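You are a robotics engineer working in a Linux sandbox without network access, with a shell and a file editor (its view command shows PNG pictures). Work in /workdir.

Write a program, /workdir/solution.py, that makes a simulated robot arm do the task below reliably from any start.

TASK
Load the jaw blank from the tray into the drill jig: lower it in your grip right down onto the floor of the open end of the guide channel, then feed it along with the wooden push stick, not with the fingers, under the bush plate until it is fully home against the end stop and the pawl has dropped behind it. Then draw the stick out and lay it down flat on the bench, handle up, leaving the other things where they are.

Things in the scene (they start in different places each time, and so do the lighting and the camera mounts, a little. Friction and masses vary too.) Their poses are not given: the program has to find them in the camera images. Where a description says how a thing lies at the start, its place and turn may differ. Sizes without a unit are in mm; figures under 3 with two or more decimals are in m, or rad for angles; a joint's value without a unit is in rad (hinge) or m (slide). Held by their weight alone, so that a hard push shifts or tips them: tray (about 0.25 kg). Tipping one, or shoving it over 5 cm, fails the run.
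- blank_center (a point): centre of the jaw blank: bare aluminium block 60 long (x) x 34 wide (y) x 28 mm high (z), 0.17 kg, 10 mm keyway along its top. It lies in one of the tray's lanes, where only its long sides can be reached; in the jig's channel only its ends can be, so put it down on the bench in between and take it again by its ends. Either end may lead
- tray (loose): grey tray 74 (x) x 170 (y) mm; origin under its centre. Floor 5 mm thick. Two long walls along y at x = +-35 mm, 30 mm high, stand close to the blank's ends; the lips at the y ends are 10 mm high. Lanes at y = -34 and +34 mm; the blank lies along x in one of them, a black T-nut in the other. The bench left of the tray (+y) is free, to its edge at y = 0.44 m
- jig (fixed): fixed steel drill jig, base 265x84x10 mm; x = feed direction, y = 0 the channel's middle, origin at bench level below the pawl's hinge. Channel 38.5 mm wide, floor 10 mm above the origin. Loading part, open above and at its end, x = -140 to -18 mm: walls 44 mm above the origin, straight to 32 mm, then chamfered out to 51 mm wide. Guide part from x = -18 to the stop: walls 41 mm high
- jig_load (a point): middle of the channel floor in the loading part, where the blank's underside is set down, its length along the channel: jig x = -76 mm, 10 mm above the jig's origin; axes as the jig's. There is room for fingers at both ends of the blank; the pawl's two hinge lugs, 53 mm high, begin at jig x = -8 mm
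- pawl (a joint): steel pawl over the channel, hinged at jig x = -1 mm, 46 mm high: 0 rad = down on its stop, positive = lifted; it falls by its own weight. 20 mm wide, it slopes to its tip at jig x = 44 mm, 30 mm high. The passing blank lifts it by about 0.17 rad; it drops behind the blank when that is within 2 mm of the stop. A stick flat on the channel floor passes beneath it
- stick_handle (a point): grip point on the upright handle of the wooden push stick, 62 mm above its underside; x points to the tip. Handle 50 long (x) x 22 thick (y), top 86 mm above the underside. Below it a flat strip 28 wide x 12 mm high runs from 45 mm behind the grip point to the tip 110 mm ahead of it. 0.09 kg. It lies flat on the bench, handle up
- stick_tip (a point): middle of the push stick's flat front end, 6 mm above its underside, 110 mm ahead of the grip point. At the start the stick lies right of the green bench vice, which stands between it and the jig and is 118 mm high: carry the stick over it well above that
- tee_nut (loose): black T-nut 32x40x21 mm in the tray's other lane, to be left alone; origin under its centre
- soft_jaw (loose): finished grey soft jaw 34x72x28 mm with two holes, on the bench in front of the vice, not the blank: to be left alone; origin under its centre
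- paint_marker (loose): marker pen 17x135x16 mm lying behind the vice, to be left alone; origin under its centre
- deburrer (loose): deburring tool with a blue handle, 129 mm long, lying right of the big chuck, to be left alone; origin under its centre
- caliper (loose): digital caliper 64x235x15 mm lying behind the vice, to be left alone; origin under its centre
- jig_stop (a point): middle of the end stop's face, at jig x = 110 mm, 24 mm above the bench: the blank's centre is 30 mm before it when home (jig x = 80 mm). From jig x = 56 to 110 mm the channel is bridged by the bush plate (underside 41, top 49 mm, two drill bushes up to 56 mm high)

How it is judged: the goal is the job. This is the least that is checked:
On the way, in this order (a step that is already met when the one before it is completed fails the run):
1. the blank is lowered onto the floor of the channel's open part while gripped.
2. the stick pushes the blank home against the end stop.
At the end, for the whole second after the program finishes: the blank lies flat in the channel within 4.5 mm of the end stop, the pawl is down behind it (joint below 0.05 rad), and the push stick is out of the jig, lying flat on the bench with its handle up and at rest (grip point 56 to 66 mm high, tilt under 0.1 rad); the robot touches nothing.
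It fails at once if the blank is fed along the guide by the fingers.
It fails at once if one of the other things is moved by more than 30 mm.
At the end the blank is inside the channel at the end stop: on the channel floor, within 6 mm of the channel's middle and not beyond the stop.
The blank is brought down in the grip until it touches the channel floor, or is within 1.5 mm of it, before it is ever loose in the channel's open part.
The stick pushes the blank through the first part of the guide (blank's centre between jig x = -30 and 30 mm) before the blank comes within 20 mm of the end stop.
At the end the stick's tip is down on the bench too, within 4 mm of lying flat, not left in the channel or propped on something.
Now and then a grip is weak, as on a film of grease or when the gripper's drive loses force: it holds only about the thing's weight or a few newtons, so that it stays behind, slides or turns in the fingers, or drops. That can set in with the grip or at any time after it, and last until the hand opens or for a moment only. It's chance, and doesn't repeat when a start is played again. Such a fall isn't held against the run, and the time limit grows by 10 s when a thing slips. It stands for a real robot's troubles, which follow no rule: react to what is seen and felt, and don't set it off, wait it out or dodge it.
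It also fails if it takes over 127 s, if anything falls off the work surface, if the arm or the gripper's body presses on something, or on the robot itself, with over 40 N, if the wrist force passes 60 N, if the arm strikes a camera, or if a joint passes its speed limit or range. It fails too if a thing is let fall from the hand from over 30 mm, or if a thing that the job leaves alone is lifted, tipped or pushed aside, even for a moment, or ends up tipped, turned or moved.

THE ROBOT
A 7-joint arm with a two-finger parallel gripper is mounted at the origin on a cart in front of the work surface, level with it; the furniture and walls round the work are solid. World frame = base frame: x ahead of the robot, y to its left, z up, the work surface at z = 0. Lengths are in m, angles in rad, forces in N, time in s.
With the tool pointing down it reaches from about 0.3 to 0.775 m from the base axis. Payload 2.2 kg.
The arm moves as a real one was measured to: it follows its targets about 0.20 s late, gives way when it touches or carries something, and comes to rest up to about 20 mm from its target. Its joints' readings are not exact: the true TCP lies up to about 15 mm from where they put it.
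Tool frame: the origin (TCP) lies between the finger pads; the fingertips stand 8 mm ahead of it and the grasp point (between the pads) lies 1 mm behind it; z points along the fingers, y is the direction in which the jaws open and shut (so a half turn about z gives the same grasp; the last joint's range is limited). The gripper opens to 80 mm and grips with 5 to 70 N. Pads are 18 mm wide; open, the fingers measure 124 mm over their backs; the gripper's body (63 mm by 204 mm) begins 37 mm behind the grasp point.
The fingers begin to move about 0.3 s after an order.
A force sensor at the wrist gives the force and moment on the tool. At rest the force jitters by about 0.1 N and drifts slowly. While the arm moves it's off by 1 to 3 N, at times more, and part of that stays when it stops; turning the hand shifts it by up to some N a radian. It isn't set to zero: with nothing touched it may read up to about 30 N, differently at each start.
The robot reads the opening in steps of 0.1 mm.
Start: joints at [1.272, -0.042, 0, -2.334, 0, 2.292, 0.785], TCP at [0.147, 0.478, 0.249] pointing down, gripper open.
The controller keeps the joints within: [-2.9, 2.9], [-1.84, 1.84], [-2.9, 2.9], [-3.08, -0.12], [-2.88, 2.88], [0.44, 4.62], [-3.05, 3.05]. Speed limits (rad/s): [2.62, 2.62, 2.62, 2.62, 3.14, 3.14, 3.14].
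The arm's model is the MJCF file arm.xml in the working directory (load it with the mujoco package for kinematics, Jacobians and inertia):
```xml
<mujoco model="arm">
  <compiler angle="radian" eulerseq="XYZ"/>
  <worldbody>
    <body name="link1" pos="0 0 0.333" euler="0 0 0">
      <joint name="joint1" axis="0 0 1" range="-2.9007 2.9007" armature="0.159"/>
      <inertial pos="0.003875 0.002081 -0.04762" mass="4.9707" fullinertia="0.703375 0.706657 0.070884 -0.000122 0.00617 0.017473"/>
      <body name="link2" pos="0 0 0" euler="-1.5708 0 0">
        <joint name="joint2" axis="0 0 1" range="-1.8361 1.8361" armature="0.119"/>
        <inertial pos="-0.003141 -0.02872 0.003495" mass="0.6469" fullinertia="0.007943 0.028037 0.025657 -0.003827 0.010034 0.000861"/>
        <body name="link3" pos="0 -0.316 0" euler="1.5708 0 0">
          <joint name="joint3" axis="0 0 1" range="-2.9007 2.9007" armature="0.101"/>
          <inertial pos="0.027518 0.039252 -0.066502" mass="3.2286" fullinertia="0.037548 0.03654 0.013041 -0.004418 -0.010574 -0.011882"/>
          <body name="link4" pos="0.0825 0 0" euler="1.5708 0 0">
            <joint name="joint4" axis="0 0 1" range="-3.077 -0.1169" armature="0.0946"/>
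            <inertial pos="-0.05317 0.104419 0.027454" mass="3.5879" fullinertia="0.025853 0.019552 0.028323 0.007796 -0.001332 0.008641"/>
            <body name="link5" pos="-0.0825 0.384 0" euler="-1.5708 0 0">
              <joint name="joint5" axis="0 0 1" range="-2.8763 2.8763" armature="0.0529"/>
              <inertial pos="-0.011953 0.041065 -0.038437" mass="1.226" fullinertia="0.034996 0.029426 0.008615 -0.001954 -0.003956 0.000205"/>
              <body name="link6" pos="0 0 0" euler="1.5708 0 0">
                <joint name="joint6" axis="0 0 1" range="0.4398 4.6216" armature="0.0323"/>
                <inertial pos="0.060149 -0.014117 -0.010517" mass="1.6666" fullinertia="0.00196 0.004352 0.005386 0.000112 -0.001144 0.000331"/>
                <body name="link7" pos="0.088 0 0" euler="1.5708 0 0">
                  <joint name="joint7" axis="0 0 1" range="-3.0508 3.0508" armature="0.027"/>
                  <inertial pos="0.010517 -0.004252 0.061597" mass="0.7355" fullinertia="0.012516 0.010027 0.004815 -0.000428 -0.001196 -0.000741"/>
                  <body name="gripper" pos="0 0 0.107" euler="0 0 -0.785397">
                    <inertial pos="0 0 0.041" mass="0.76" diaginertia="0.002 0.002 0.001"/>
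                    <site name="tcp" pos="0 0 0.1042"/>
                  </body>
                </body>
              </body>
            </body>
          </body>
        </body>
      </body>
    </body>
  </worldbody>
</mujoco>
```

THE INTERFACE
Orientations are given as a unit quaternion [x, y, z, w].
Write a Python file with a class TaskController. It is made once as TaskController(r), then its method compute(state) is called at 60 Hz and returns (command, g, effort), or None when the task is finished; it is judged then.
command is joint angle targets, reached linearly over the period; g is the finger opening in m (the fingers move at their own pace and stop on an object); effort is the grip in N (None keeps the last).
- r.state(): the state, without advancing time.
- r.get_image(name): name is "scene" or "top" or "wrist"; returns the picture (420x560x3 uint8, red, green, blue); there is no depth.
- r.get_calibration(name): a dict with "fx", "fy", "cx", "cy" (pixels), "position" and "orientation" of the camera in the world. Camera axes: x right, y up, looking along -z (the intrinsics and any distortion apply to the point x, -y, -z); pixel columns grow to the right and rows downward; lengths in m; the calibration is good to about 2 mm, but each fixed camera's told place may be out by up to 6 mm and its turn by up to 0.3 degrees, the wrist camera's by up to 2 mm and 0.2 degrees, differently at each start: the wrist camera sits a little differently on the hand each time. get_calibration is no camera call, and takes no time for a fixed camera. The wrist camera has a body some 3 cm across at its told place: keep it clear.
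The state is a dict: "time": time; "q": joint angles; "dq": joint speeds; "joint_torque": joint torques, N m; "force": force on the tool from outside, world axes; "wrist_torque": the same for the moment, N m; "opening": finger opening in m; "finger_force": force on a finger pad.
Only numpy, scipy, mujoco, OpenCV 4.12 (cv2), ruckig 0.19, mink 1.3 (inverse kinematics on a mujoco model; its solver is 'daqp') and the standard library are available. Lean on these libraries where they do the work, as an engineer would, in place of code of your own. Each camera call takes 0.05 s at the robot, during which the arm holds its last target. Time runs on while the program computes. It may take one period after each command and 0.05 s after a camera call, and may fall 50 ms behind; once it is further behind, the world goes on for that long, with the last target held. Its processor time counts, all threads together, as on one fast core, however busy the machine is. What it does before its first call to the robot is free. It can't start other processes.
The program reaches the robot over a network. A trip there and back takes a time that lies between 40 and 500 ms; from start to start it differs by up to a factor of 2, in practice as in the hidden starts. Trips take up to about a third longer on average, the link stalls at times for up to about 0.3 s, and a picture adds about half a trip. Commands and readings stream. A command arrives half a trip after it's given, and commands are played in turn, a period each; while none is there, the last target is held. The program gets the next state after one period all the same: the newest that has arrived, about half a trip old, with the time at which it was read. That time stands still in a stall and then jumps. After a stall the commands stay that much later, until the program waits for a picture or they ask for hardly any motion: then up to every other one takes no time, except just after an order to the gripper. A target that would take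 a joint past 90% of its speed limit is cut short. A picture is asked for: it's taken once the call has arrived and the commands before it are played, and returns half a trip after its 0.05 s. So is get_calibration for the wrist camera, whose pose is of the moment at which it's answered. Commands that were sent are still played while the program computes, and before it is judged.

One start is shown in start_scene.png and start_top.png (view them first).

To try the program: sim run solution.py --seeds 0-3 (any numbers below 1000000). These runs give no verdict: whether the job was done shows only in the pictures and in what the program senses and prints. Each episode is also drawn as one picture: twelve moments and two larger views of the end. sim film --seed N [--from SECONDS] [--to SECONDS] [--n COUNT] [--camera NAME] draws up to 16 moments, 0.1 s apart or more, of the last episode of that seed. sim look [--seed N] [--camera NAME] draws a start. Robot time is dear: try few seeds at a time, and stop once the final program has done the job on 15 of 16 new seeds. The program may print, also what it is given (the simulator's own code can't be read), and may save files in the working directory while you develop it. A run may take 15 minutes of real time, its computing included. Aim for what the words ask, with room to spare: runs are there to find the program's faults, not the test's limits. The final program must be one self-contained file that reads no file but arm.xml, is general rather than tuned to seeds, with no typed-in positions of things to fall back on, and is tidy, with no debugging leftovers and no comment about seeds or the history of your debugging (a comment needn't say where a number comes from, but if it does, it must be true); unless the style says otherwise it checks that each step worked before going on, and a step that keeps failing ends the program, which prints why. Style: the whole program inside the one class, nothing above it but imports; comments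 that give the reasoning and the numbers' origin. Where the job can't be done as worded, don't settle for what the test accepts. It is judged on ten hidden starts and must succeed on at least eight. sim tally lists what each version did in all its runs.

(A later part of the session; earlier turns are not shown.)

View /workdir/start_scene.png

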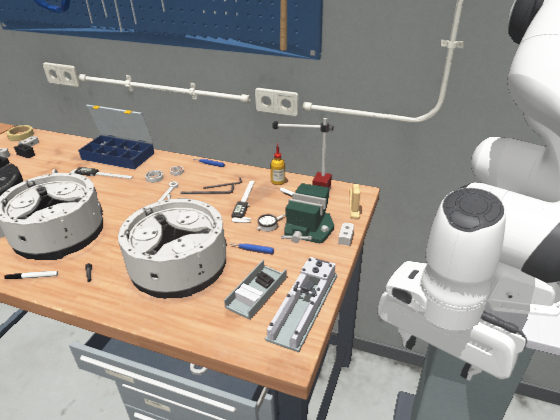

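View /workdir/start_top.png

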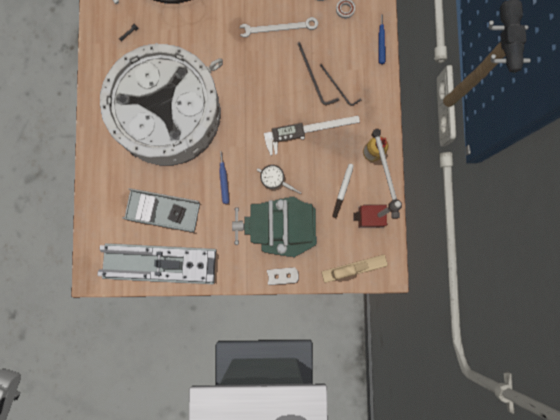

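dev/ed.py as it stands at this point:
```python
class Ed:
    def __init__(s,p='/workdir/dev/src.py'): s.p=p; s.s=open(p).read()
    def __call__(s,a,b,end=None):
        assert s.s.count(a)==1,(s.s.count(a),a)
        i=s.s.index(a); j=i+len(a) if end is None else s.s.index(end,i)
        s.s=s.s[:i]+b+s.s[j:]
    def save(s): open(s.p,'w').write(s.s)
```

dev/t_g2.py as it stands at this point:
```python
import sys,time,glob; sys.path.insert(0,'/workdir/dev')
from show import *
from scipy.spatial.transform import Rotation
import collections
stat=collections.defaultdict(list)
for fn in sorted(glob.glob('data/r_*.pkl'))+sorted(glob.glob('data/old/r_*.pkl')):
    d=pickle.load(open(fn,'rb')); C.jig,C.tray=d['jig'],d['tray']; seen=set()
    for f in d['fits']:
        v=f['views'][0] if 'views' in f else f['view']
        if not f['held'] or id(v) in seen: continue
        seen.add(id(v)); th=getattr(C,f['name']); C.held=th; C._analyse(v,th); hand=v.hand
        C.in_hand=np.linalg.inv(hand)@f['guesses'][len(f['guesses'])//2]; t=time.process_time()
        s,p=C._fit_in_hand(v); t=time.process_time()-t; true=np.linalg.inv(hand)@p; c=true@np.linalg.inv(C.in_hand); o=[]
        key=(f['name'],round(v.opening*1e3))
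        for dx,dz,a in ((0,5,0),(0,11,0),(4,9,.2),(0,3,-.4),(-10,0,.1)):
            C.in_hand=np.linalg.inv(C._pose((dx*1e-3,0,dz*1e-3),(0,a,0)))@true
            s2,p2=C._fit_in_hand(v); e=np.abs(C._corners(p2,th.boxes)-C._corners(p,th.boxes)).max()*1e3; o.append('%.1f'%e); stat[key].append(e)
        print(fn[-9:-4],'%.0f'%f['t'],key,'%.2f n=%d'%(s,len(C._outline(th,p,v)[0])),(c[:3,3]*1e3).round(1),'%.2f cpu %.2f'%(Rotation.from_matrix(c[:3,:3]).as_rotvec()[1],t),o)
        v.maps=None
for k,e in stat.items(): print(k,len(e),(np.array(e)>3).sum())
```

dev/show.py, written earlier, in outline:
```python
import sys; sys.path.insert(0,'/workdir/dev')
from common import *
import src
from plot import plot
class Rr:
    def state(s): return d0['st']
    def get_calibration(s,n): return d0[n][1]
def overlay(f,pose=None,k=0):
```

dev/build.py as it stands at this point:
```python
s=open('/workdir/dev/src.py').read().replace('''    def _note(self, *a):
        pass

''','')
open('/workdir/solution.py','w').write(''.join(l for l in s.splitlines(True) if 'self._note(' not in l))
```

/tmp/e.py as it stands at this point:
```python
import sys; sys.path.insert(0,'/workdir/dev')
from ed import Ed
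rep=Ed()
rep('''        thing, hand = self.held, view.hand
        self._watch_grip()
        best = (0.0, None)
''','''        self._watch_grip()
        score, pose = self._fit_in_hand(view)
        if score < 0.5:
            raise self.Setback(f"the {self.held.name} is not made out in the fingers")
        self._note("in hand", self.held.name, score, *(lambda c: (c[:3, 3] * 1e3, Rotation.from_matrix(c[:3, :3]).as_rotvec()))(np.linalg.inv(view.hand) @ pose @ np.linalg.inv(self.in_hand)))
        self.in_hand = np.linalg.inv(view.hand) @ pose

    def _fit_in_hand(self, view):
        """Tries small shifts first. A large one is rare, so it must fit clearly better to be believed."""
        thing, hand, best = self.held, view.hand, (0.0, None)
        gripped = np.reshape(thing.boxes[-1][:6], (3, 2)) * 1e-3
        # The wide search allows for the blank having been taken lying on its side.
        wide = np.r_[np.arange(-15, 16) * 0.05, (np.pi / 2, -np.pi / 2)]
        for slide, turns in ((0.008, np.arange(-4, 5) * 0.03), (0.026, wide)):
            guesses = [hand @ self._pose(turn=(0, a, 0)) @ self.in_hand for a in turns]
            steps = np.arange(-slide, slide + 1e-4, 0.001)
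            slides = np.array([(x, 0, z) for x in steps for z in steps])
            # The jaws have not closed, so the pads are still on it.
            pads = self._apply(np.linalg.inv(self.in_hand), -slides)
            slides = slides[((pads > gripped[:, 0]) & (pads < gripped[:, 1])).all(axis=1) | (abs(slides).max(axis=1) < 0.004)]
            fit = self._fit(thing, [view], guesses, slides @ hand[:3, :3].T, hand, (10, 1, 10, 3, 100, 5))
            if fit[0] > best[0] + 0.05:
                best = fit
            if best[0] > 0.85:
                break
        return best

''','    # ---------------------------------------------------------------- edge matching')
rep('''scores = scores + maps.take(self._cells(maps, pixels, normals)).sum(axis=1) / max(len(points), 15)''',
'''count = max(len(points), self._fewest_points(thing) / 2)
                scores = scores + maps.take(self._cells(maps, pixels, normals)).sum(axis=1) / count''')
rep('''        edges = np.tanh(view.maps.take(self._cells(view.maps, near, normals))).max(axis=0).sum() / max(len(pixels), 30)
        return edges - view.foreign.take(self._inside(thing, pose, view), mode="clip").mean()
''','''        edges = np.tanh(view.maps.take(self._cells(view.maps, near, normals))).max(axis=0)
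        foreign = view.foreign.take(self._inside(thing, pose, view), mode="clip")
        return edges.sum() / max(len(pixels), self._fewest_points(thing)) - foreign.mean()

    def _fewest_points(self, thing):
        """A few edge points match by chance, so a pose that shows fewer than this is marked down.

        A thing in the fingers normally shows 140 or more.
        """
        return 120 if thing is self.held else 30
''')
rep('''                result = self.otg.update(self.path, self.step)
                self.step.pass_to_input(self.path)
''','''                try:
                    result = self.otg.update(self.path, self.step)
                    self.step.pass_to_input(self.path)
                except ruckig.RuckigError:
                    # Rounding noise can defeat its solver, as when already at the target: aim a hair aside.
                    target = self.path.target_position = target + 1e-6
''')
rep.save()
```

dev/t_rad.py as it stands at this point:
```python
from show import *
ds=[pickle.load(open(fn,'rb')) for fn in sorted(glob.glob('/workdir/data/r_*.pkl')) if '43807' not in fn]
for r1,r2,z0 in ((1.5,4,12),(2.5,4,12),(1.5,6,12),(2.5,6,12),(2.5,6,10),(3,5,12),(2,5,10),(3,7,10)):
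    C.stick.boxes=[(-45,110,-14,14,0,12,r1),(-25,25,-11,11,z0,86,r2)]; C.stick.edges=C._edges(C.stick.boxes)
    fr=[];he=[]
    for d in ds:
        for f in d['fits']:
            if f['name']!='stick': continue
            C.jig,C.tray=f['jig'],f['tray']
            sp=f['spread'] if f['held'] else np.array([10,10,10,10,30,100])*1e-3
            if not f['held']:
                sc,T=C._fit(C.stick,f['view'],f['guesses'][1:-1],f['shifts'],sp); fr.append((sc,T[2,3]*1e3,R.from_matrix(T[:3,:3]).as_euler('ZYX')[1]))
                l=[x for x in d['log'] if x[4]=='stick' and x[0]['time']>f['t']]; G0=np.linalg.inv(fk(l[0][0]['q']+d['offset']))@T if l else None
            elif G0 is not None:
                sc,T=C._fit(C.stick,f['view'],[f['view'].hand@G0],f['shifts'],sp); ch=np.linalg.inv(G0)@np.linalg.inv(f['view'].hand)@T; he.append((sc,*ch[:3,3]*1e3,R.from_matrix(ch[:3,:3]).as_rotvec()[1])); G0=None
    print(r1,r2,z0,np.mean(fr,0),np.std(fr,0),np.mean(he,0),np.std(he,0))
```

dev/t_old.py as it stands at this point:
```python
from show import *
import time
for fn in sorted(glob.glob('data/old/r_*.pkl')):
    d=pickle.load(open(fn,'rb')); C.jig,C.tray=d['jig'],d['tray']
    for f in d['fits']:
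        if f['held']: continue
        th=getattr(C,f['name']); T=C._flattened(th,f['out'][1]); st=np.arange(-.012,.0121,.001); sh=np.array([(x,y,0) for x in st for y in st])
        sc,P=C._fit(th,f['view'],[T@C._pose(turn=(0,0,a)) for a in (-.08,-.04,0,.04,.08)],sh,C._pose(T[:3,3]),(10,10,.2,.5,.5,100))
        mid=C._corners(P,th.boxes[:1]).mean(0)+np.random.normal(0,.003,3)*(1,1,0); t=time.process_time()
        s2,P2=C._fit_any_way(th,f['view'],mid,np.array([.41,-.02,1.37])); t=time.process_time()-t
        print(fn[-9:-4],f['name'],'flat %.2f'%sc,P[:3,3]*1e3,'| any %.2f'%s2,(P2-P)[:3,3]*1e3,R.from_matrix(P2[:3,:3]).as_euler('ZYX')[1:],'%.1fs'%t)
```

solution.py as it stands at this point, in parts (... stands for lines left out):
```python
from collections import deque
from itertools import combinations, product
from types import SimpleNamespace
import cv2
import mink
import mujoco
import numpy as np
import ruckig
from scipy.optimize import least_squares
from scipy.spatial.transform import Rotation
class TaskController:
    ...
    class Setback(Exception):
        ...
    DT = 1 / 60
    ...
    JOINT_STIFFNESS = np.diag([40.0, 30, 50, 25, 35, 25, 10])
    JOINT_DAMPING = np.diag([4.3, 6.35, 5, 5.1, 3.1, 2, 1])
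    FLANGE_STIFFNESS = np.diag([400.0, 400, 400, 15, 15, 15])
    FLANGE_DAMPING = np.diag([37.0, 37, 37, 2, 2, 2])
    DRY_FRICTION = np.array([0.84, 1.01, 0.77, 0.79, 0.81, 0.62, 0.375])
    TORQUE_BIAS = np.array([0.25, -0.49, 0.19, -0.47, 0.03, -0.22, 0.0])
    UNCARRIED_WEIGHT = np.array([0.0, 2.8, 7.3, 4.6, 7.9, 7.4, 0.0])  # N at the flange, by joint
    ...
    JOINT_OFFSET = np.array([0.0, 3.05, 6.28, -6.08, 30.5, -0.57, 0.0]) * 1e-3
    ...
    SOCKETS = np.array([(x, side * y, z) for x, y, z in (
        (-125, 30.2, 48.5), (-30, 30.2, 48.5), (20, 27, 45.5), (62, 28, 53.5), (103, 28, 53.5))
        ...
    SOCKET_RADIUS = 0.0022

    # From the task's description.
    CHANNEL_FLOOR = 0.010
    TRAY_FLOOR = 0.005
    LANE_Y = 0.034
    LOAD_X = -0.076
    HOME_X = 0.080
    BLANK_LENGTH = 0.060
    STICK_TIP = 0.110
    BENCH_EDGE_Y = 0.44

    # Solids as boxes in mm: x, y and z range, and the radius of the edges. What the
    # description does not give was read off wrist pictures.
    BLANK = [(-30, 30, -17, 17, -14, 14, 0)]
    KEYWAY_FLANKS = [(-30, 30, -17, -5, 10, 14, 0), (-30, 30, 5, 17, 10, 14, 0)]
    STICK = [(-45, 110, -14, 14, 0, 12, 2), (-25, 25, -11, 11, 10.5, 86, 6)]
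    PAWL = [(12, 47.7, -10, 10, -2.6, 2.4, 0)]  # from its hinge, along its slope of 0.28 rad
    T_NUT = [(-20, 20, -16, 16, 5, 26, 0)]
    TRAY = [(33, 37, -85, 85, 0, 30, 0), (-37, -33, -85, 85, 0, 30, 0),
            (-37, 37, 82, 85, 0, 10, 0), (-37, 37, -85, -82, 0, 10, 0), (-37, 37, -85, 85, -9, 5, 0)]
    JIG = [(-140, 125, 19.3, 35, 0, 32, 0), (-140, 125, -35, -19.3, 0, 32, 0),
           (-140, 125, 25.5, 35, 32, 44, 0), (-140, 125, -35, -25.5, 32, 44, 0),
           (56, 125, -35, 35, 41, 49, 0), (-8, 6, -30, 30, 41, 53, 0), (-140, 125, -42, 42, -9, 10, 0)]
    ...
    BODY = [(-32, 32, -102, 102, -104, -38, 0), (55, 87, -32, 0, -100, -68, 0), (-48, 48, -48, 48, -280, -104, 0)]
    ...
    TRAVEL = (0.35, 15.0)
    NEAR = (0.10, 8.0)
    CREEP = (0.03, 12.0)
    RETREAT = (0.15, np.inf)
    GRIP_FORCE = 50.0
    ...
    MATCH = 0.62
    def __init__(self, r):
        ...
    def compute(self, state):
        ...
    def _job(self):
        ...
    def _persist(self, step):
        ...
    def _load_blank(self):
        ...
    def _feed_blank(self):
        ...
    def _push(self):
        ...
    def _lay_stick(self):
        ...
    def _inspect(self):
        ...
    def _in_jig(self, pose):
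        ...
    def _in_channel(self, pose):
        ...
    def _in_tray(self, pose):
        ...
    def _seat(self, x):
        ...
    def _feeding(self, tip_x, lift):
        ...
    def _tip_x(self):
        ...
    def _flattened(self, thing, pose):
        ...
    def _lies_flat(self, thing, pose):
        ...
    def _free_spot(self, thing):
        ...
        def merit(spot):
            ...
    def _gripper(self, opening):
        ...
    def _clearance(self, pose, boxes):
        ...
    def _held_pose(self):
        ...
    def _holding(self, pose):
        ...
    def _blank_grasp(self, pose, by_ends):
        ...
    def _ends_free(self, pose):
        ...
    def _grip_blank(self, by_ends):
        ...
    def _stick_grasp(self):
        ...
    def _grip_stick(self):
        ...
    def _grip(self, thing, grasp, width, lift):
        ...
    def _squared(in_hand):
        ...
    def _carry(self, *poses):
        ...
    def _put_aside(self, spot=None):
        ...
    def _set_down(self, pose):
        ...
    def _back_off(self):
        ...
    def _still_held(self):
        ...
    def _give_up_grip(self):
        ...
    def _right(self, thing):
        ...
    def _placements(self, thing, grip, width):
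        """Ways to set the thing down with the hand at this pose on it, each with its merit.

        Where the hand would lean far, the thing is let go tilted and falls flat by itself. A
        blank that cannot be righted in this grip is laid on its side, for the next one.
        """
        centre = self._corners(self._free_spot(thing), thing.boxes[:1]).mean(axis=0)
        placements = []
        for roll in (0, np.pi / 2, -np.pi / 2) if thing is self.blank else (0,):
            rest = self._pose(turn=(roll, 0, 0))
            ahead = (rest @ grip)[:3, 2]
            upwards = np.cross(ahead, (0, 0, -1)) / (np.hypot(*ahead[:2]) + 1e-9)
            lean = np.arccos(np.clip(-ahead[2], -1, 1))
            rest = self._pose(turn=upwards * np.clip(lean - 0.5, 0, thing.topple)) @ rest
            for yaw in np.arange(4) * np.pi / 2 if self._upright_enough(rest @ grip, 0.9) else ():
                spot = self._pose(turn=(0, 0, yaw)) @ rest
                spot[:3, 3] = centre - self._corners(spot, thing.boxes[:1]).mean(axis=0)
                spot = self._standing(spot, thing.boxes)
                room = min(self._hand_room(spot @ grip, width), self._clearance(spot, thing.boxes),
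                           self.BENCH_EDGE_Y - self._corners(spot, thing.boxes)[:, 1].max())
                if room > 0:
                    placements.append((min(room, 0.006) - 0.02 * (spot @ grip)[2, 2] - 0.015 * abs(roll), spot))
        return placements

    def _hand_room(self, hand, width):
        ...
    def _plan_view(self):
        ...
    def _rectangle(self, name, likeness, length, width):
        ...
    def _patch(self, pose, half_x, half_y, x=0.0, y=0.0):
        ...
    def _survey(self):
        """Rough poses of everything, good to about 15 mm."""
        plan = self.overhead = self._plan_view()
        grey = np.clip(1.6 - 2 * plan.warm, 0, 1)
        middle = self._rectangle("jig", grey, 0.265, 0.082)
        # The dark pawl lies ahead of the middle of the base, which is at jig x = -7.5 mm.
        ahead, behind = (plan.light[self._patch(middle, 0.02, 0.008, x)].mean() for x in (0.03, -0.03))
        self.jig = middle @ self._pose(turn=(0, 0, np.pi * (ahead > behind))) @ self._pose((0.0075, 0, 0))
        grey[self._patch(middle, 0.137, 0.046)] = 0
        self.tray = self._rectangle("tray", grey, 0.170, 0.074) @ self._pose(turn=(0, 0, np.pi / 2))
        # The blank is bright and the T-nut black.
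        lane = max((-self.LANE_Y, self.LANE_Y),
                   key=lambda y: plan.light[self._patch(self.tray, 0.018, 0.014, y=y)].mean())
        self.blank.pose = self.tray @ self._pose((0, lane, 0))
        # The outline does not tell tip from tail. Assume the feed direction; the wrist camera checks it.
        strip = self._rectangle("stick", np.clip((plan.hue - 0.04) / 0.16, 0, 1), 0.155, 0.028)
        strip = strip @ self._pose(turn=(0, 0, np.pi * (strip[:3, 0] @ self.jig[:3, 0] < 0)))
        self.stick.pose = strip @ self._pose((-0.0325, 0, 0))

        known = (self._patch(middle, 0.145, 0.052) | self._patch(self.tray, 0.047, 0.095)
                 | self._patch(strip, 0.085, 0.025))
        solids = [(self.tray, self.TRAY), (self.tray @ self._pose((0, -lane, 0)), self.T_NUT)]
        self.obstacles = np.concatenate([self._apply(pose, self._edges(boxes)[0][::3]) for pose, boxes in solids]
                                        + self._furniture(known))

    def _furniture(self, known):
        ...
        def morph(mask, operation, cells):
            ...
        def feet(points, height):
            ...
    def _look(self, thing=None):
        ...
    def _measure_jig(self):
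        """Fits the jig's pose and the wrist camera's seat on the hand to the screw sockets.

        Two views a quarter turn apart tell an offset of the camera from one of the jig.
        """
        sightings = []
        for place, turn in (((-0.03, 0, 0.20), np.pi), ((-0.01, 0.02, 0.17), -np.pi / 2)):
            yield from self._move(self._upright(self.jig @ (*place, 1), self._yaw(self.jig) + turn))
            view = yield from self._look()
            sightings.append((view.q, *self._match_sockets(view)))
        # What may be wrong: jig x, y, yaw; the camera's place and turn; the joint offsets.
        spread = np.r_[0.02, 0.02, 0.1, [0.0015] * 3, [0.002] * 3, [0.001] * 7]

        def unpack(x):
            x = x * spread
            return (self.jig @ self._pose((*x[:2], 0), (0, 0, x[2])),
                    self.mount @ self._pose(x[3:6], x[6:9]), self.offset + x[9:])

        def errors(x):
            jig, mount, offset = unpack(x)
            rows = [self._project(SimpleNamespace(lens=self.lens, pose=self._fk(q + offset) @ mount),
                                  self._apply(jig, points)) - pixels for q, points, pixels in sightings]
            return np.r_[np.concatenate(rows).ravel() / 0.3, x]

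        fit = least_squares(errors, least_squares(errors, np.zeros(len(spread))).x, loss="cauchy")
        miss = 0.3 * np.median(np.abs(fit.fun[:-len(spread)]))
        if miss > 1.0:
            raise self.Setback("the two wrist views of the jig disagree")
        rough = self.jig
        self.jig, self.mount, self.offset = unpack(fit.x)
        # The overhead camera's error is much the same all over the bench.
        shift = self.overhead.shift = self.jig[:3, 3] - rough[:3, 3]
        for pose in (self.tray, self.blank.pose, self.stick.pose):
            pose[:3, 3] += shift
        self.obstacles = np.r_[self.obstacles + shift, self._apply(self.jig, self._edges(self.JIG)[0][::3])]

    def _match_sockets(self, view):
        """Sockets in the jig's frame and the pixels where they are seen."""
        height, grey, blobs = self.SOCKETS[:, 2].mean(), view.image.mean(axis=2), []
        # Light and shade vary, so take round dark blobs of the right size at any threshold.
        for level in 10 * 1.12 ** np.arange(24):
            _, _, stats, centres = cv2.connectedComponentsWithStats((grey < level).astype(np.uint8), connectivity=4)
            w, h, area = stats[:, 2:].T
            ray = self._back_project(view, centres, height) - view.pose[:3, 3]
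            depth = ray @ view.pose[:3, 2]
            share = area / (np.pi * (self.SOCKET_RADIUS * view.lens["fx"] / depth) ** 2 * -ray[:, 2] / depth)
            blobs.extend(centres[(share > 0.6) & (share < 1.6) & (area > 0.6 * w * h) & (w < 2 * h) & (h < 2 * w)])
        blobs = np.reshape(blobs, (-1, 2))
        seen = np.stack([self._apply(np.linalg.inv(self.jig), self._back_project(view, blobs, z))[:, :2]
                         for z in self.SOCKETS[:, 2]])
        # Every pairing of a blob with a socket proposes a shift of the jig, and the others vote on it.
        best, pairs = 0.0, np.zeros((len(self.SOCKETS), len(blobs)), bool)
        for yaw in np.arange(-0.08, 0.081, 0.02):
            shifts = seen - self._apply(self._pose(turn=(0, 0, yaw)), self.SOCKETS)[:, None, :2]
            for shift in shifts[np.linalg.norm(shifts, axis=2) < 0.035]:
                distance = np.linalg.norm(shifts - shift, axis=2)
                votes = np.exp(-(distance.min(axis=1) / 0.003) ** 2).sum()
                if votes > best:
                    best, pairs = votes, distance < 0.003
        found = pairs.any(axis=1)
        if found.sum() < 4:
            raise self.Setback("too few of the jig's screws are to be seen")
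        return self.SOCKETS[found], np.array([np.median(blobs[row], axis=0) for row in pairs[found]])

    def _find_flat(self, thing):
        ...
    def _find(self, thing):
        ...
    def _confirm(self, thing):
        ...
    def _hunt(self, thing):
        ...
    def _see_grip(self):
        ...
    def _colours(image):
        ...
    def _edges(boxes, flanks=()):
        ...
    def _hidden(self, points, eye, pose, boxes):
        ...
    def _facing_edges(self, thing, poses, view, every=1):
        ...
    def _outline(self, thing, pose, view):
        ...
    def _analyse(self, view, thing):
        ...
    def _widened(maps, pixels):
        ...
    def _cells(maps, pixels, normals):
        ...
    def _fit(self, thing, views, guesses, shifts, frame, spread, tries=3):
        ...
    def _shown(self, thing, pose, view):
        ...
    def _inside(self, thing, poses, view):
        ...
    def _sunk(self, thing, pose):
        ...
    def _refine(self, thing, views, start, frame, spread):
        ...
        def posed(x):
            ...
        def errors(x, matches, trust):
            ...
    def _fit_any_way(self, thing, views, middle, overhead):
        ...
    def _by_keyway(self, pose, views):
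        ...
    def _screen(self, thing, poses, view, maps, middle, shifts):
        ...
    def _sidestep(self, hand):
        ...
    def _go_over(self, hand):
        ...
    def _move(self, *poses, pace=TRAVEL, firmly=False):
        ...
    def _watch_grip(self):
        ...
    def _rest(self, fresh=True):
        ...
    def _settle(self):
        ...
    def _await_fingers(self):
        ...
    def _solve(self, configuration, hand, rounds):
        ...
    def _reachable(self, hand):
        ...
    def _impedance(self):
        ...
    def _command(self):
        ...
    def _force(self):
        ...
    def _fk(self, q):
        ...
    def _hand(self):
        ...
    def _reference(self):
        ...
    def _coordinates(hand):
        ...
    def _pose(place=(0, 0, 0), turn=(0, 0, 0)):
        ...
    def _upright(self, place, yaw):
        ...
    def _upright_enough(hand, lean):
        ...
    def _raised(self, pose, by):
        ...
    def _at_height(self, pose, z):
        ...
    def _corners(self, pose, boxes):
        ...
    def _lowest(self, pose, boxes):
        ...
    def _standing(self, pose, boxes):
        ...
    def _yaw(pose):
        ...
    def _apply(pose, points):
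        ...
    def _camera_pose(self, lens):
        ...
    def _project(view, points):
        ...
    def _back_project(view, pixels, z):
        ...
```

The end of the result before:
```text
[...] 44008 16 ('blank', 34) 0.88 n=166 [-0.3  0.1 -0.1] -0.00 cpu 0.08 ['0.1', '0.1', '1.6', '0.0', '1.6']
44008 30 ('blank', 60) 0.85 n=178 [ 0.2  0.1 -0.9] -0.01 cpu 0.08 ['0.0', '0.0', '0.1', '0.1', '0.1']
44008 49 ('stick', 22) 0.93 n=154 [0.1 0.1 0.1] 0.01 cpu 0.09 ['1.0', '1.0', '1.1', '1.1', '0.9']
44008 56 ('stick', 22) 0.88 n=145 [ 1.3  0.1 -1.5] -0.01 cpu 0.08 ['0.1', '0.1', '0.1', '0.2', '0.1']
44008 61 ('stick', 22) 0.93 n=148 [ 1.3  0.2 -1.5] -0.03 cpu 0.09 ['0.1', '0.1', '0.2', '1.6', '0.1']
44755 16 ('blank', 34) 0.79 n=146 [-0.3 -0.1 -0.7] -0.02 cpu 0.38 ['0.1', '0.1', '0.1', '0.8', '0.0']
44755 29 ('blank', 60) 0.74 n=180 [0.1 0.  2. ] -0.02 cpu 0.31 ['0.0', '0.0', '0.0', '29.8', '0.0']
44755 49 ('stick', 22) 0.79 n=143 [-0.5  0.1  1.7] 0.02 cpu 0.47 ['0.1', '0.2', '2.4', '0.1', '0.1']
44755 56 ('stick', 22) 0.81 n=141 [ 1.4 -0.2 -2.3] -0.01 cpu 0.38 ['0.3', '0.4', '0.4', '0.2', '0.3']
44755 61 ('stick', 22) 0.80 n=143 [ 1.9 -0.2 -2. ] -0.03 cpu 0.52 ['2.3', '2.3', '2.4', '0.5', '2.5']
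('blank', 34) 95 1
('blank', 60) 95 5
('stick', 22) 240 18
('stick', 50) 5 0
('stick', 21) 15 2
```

```bash
cd /workdir/dev; cat > /tmp/e.py <<'E'
import sys; sys.path.insert(0,'/workdir/dev')
from ed import Ed
rep=Ed()
rep('''            slides = slides[((pads > gripped[:, 0]) & (pads < gripped[:, 1])).all(axis=1) | (abs(slides).max(axis=1) < 0.004)]
            fit = self._fit(thing, [view], guesses, slides @ hand[:3, :3].T, hand, (10, 1, 10, 3, 100, 5))
''','''            beyond = np.maximum(gripped[:, 0] - pads, pads - gripped[:, 1]).max(axis=1)
            shifts = slides[beyond <= max(beyond.min(), 0)] @ hand[:3, :3].T
            fit = self._fit(thing, [view], guesses, shifts, hand, (10, 1, 10, 3, 100, 5))
''')
rep('A thing in the fingers normally shows 140 or more.','A thing in the fingers showed 124 or more in pictures.')
rep('''                room = min(self._hand_room(spot @ grip, width), self._clearance(spot, thing.boxes),
                           self.BENCH_EDGE_Y - self._corners(spot, thing.boxes)[:, 1].max())
                if room > 0:
                    placements.append((min(room, 0.006) - 0.02 * (spot @ grip)[2, 2] - 0.015 * abs(roll), spot))
''','''                to_edge = self.BENCH_EDGE_Y - self._corners(spot, thing.boxes)[:, 1].max()
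                room = min(self._hand_room(spot @ grip, width), self._clearance(spot, thing.boxes), to_edge)
                if room > 0:
                    merit = min(room, 0.006) + 0.2 * min(to_edge, 0.04) - 0.02 * (spot @ grip)[2, 2] - 0.015 * abs(roll)
                    placements.append((merit, spot))
''')
rep.save()
E
python /tmp/e.py; python build.py; cd ..; awk 'length>120{print FNR": "length}' solution.py; OMP_NUM_THREADS=1 python dev/t_g2.py | tail -5; sim run solution.py --seeds 203,205-207 2>&1 | cut -c1-190
```

```text
('blank', 34) 95 1
('blank', 60) 95 5
('stick', 22) 240 18
('stick', 50) 5 0
('stick', 21) 15 2
seed 203: ran (67.85 s, 3.45 s of it while the program computed)
  peaks (forces smoothed over 0.04 s; joint_speed as a share of its limit): {'wrist_N': 8.1, 'joint_speed': 0.53}
  printed:
    Done: the blank is 0.8 mm from the stop with the pawl down behind it, and the stick lies flat on the bench.
seed 205: ran (66.91 s, 3.3 s of it while the program computed)
  peaks (forces smoothed over 0.04 s; joint_speed as a share of its limit): {'wrist_N': 6.99, 'joint_speed': 0.47}
  printed:
    Done: the blank is 0.7 mm from the stop with the pawl down behind it, and the stick lies flat on the bench.
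seed 206: ran (69.48 s, 3.99 s of it while the program computed)
  peaks (forces smoothed over 0.04 s; joint_speed as a share of its limit): {'wrist_N': 6.06, 'joint_speed': 0.5}
  printed:
    Done: the blank is 0.1 mm from the stop with the pawl down behind it, and the stick lies flat on the bench.
seed 207: ran (18.35 s, 1.51 s of it while the program computed)
  peaks (forces smoothed over 0.04 s; joint_speed as a share of its limit): {'wrist_N': 1.22, 'joint_speed': 0.32}
  printed:
    At 5 s too few of the jig's screws are to be seen.
    At 7 s too few of the jig's screws are to be seen.
    At 10 s too few of the jig's screws are to be seen.
    At 12 s too few of the jig's screws are to be seen.
    At 14 s too few of the jig's screws are to be seen.
    At 16 s too few of the jig's screws are to be seen.
    Stopped: six tries failed, the last because too few of the jig's screws are to be seen.
seed 203 drawn, picture: /workdir/pics/film_31_203.png
seed 205 drawn, picture: /workdir/pics/film_31_205.png
seed 206 drawn, picture: /workdir/pics/film_31_206.png
seed 207 drawn, picture: /workdir/pics/film_31_207.png
4 run
```

View /workdir/pics/film_31_207.png

```bash
cd /workdir; cat dev/common.py | head -30; grep -n "tops.pkl" dev/*.py; sim look --help 2>&1 | head
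```

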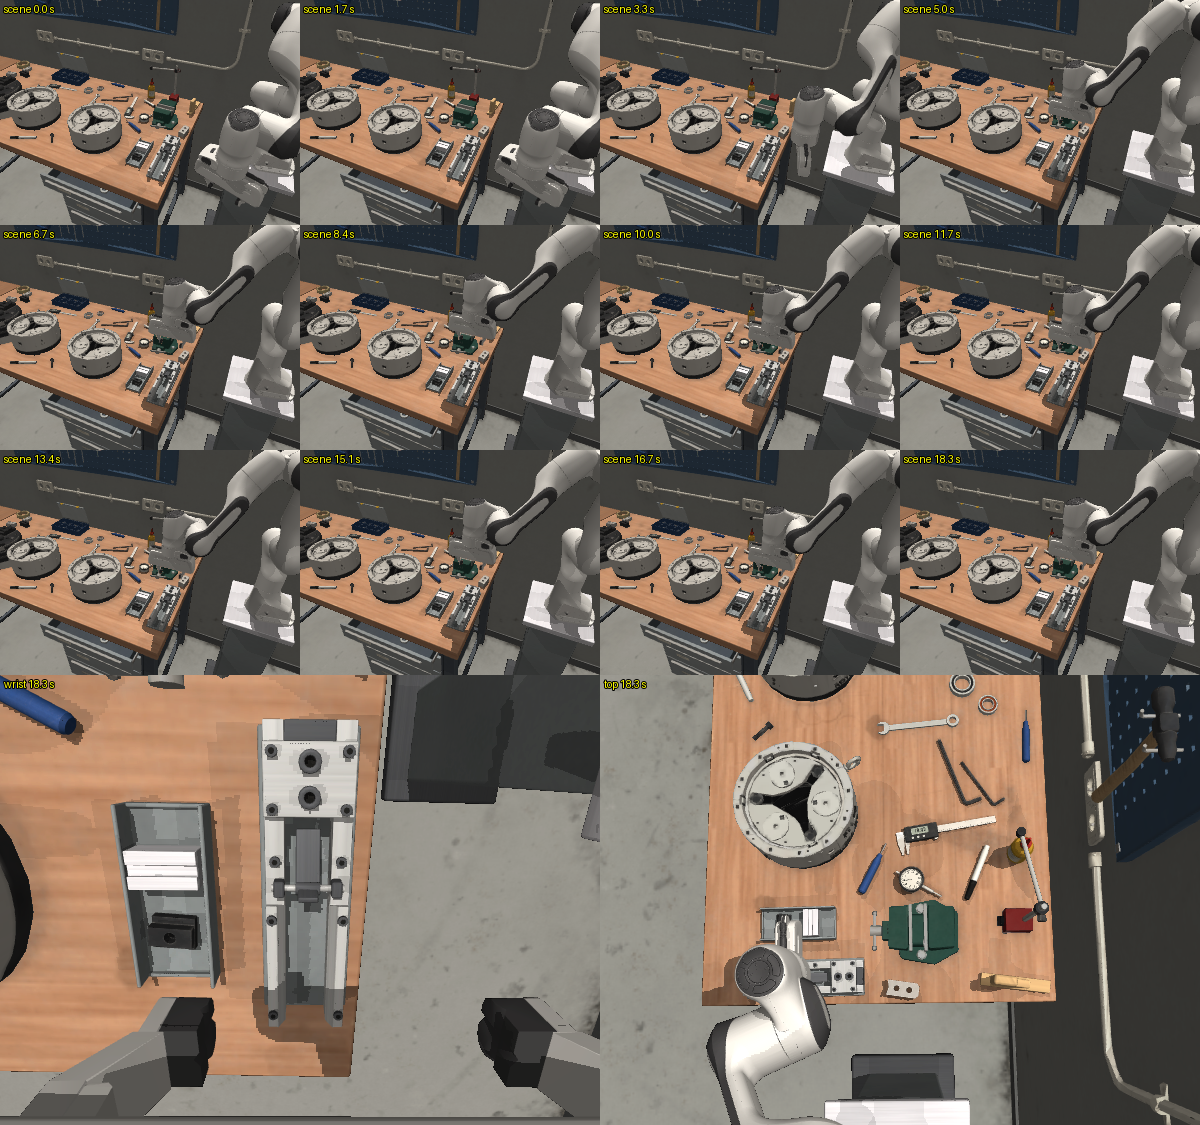

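```text
import numpy as np, cv2, pickle, mujoco,glob
from scipy.spatial.transform import Rotation as R
from scipy.optimize import least_squares
np.set_printoptions(precision=4,suppress=True,linewidth=170)
m=mujoco.MjModel.from_xml_path('/workdir/arm.xml'); D=mujoco.MjData(m)
def fk(q):
    D.qpos[:]=q; mujoco.mj_kinematics(m,D); T=np.eye(4); T[:3,3]=D.site_xpos[0]; T[:3,:3]=D.site_xmat[0].reshape(3,3); return T
def camT(c):
    T=np.eye(4); T[:3,3]=c['position']; T[:3,:3]=R.from_quat(c['orientation']).as_matrix()@np.diag([1,-1,-1.]); return T
def proj(c,T,P):
    X=(P-T[:3,3])@T[:3,:3]; return np.stack([c['cx']+c['fx']*X[...,0]/X[...,2],c['cy']+c['fy']*X[...,1]/X[...,2]],-1)
def back(c,T,uv,z):
    d=np.c_[(uv[:,0]-c['cx'])/c['fx'],(uv[:,1]-c['cy'])/c['fy'],np.ones(len(uv))]@T[:3,:3].T
    return T[:3,3]+d*((z-T[2,3])/d[:,2])[:,None]
def pose(v):
    T=np.eye(4); T[:3,3]=v[:3]; T[:3,:3]=R.from_rotvec(v[3:]).as_matrix(); return T
def dots(im):
    g=np.log(im.astype('f4').mean(2)+4); 
    cl=cv2.morphologyEx(g,cv2.MORPH_CLOSE,cv2.getStructuringElement(cv2.MORPH_ELLIPSE,(3,3)))
    out=[]
    gi=im.astype('f4').mean(2)
    for th in (10,13,16,20,25,31,38,46):
        n,l,s,c=cv2.connectedComponentsWithStats((gi<th).astype('u1'),connectivity=4)
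        for i in range(1,n):
            x,y,w,h,a=s[i]
            if 10<a<260 and a>.62*w*h and .55<w/h<1.8: out.append((*c[i],a,th))
    return np.array(out)
def dots(im,c,T,z=.049,rad=.0023):
    gi=im.astype('f4').mean(2); out=[]
    for th in 12*1.12**np.arange(22):
dev/a12.py:23:pickle.dump(out,open('data/tops.pkl','wb'))
dev/t_c.py:2:for seed,im,c in pickle.load(open('data/tops.pkl','rb')):
dev/t_top.py:11:for seed,im,c in pickle.load(open('data/tops.pkl','rb')):
usage: sim look [-h] [--seed SEED] [--camera CAMERA]

options:
  -h, --help       show this help message and exit
  --seed SEED
  --camera CAMERA
```

```bash
cd /workdir; cat dev/a12.py; sim look --seed 207 --camera top; python -c "
import cv2,glob
for f in sorted(glob.glob('pics/look_*.png'))[-3:]: print(f,cv2.imread(f).shape)"; ls -t pics | head -3
```

```text
from common import *
V=pickle.load(open('/tmp/V.pkl','rb'))
def tri(n,o):
    s=least_squares(lambda P:np.concatenate([proj(*V[k],P)-uv for k,uv in o.items()]),[.5,0,.05]); print(n,s.x,np.abs(s.fun).max())
tri('ballR',{13:(448,262),15:(443,328),'a0':(540,167)})
tri('ballL',{12:(388,357),13:(377,260),14:(396,148),15:(372,334),'a0':(531,284)})
tri('plate',{'a7':(340+413/4,(1045-800)/4),14:(435,266),13:(394,384)})
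tri('rear',{'a7':(340+428/4,(1445-800)/4),'scene':(220+413/4,80+447/4)})
tri('rear0',{'a7':(340+440/4,(1085-800)/4),14:(450,290)})
log,p2=pickle.load(open(glob.glob('data/p2_*')[0],'rb')); w=[p for p in p2 if p[0]=='wrist'][1:]
z=lambda im,f:cv2.resize(im[...,::-1],None,fx=f,fy=f,interpolation=cv2.INTER_CUBIC)
cv2.imwrite('/tmp/b.png',np.hstack([z(w[14][1][120:420,340:560],3),z(w[13][1][120:420,340:560],3)]))
# align looks to seed 1
d=pickle.load(open('data/p0.pkl','rb')); ref,c=d['top']
sift=cv2.SIFT_create(contrastThreshold=.01); g=lambda i:cv2.cvtColor(i,cv2.COLOR_RGB2GRAY)
mask=np.zeros((420,560),'u1'); mask[:300,60:420]=255
k0,d0=sift.detectAndCompute(g(ref),mask); out=[]
for i in list(range(1,7))+list(range(9,33)):
    im=cv2.imread(f'pics/look_{i}.png')[...,::-1].copy(); k,dd=sift.detectAndCompute(g(im),None)
    ms=[a for a,b in cv2.BFMatcher().knnMatch(d0,dd,k=2) if a.distance<.8*b.distance]
    A,inl=cv2.estimateAffine2D(np.float32([k[a.trainIdx].pt for a in ms]),np.float32([k0[a.queryIdx].pt for a in ms]),ransacReprojThreshold=1.5)
    out.append((i if i<7 else i+1,cv2.warpAffine(im,A,(560,420),flags=cv2.INTER_CUBIC,borderMode=cv2.BORDER_REPLICATE),c))
pickle.dump(out,open('data/tops.pkl','wb'))
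cv2.imwrite('/tmp/a.png',z(np.mean([o[1] for o in out],0).astype('u1')[130:320,60:430],4))
picture: /workdir/pics/look_33.png
pics/look_7.png (420, 560, 3)
pics/look_8.png (420, 560, 3)
pics/look_9.png (420, 560, 3)
look_33.png
film_31_207.png
film_31_206.png
```

```bash
cd /workdir; export OMP_NUM_THREADS=1 OPENBLAS_NUM_THREADS=1; mkdir -p data/looks; cp pics/look_33.png data/looks/207.png; time (for s in $(seq 1000 1079); do p=$(sim look --seed $s --camera top | sed 's/picture: //'); cp $p data/looks/$s.png; done); ls data/looks | wc -l
cd dev; cat > /tmp/e.py <<'E'
import sys; sys.path.insert(0,'/workdir/dev')
from ed import Ed
rep=Ed()
rep('''        # The dark pawl lies ahead of the middle of the base, which is at jig x = -7.5 mm.
        ahead, behind = (plan.light[self._patch(middle, 0.02, 0.008, x)].mean() for x in (0.03, -0.03))
        self.jig = middle @ self._pose(turn=(0, 0, np.pi * (ahead > behind))) @ self._pose((0.0075, 0, 0))
''','')
rep('''        # The outline does not tell tip from tail. Assume the feed direction; the wrist camera checks it.
''','')
rep('''        strip = strip @ self._pose(turn=(0, 0, np.pi * (strip[:3, 0] @ self.jig[:3, 0] < 0)))
        self.stick.pose = strip @ self._pose((-0.0325, 0, 0))
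''','''        # Outlines do not tell front from back. Guess that both point from jig to stick; the wrist camera checks it.
        onward = strip[:3, 3] - middle[:3, 3]
        self.jig, self.stick.pose = (
            pose @ self._pose(turn=(0, 0, np.pi * (pose[:3, 0] @ onward < 0))) @ self._pose((-centre, 0, 0))
            for pose, centre in ((middle, self.JIG_MIDDLE_X), (strip, self.STICK_TIP - 0.155 / 2)))
''')
rep('''    HOME_X = 0.080
''','''    HOME_X = 0.080
    JIG_MIDDLE_X = -0.140 + 0.265 / 2
''')
rep('''            view = yield from self._look()
            sightings.append((view.q, *self._match_sockets(view)))
''','''            view = yield from self._look()
            # The screws are unevenly spaced, so they also tell which way the jig feeds.
            reverse = self.jig @ self._pose((2 * self.JIG_MIDDLE_X, 0, 0), (0, 0, np.pi))
            matches = [(jig, *self._match_sockets(view, jig)) for jig in (self.jig, reverse)]
            self.jig, points, pixels = max(matches, key=lambda m: len(m[1]))
            self._note("sockets", [len(m[1]) for m in matches])
            if len(points) < 5:
                raise self.Setback("too few of the jig's screws are to be seen")
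            sightings.append((view.q, points, pixels))
''')
rep('def _match_sockets(self, view):','def _match_sockets(self, view, jig):')
rep('''self._apply(np.linalg.inv(self.jig), self._back_project(view, blobs, z))''','''self._apply(np.linalg.inv(jig), self._back_project(view, blobs, z))''')
rep('''        if found.sum() < 4:
            raise self.Setback("too few of the jig's screws are to be seen")
''','')
rep('''"""Sockets in the jig's frame and the pixels where they are seen."""''','''"""The sockets that are seen of a jig near this pose, in its frame, and their pixels."""''')
rep.save()
E
python /tmp/e.py; cd ..
cat > dev/t_s.py <<'E'
import sys,time,glob; sys.path.insert(0,'/workdir/dev')
from show import *
for fn in sorted(glob.glob('data/r_*.pkl'))+sorted(glob.glob('data/old/r_*.pkl')):
    d=pickle.load(open(fn,'rb')); J=d['jig']; t=time.process_time()
    print(fn,[[len(C._match_sockets(v,j)[0]) for j in (J,J@C._pose((-.015,0,0),(0,0,np.pi)))] for v in d['views'][:2]],round(time.process_time()-t,2))
E
python dev/t_s.py
```

```text
81
data/r_41907.pkl [[10, 2], [10, 3]] 0.27
data/r_42102.pkl [[10, 3], [10, 3]] 0.24
data/r_42155.pkl [[10, 2], [10, 4]] 0.21
data/r_42450.pkl [[10, 3], [10, 4]] 0.26
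data/r_42452.pkl [[10, 3], [10, 4]] 0.25
data/r_44336.pkl [[10, 2], [9, 3]] 0.21
data/r_44337.pkl [[10, 2], [10, 4]] 0.23
data/r_44363.pkl [[10, 2], [10, 4]] 0.26
data/r_44581.pkl [[10, 4], [9, 2]] 0.24
data/r_48485.pkl [[10, 2], [10, 3]] 0.2
data/old/r_42114.pkl [[10, 2], [10, 3]] 0.22
data/old/r_42232.pkl [[10, 2], [10, 3]] 0.26
data/old/r_42269.pkl [[10, 3], [10, 4]] 0.21
data/old/r_42451.pkl [[10, 3], [10, 4]] 0.23
data/old/r_42692.pkl [[10, 4], [10, 4]] 0.25
data/old/r_43067.pkl [[10, 4], [10, 3]] 0.25
data/old/r_43807.pkl [[10, 3], [10, 4]] 0.27
data/old/r_44008.pkl [[10, 2], [10, 4]] 0.24
data/old/r_44755.pkl [[10, 2], [9, 3]] 0.24

real	2m34.159s
user	0m2.427s
sys	0m0.641s
```

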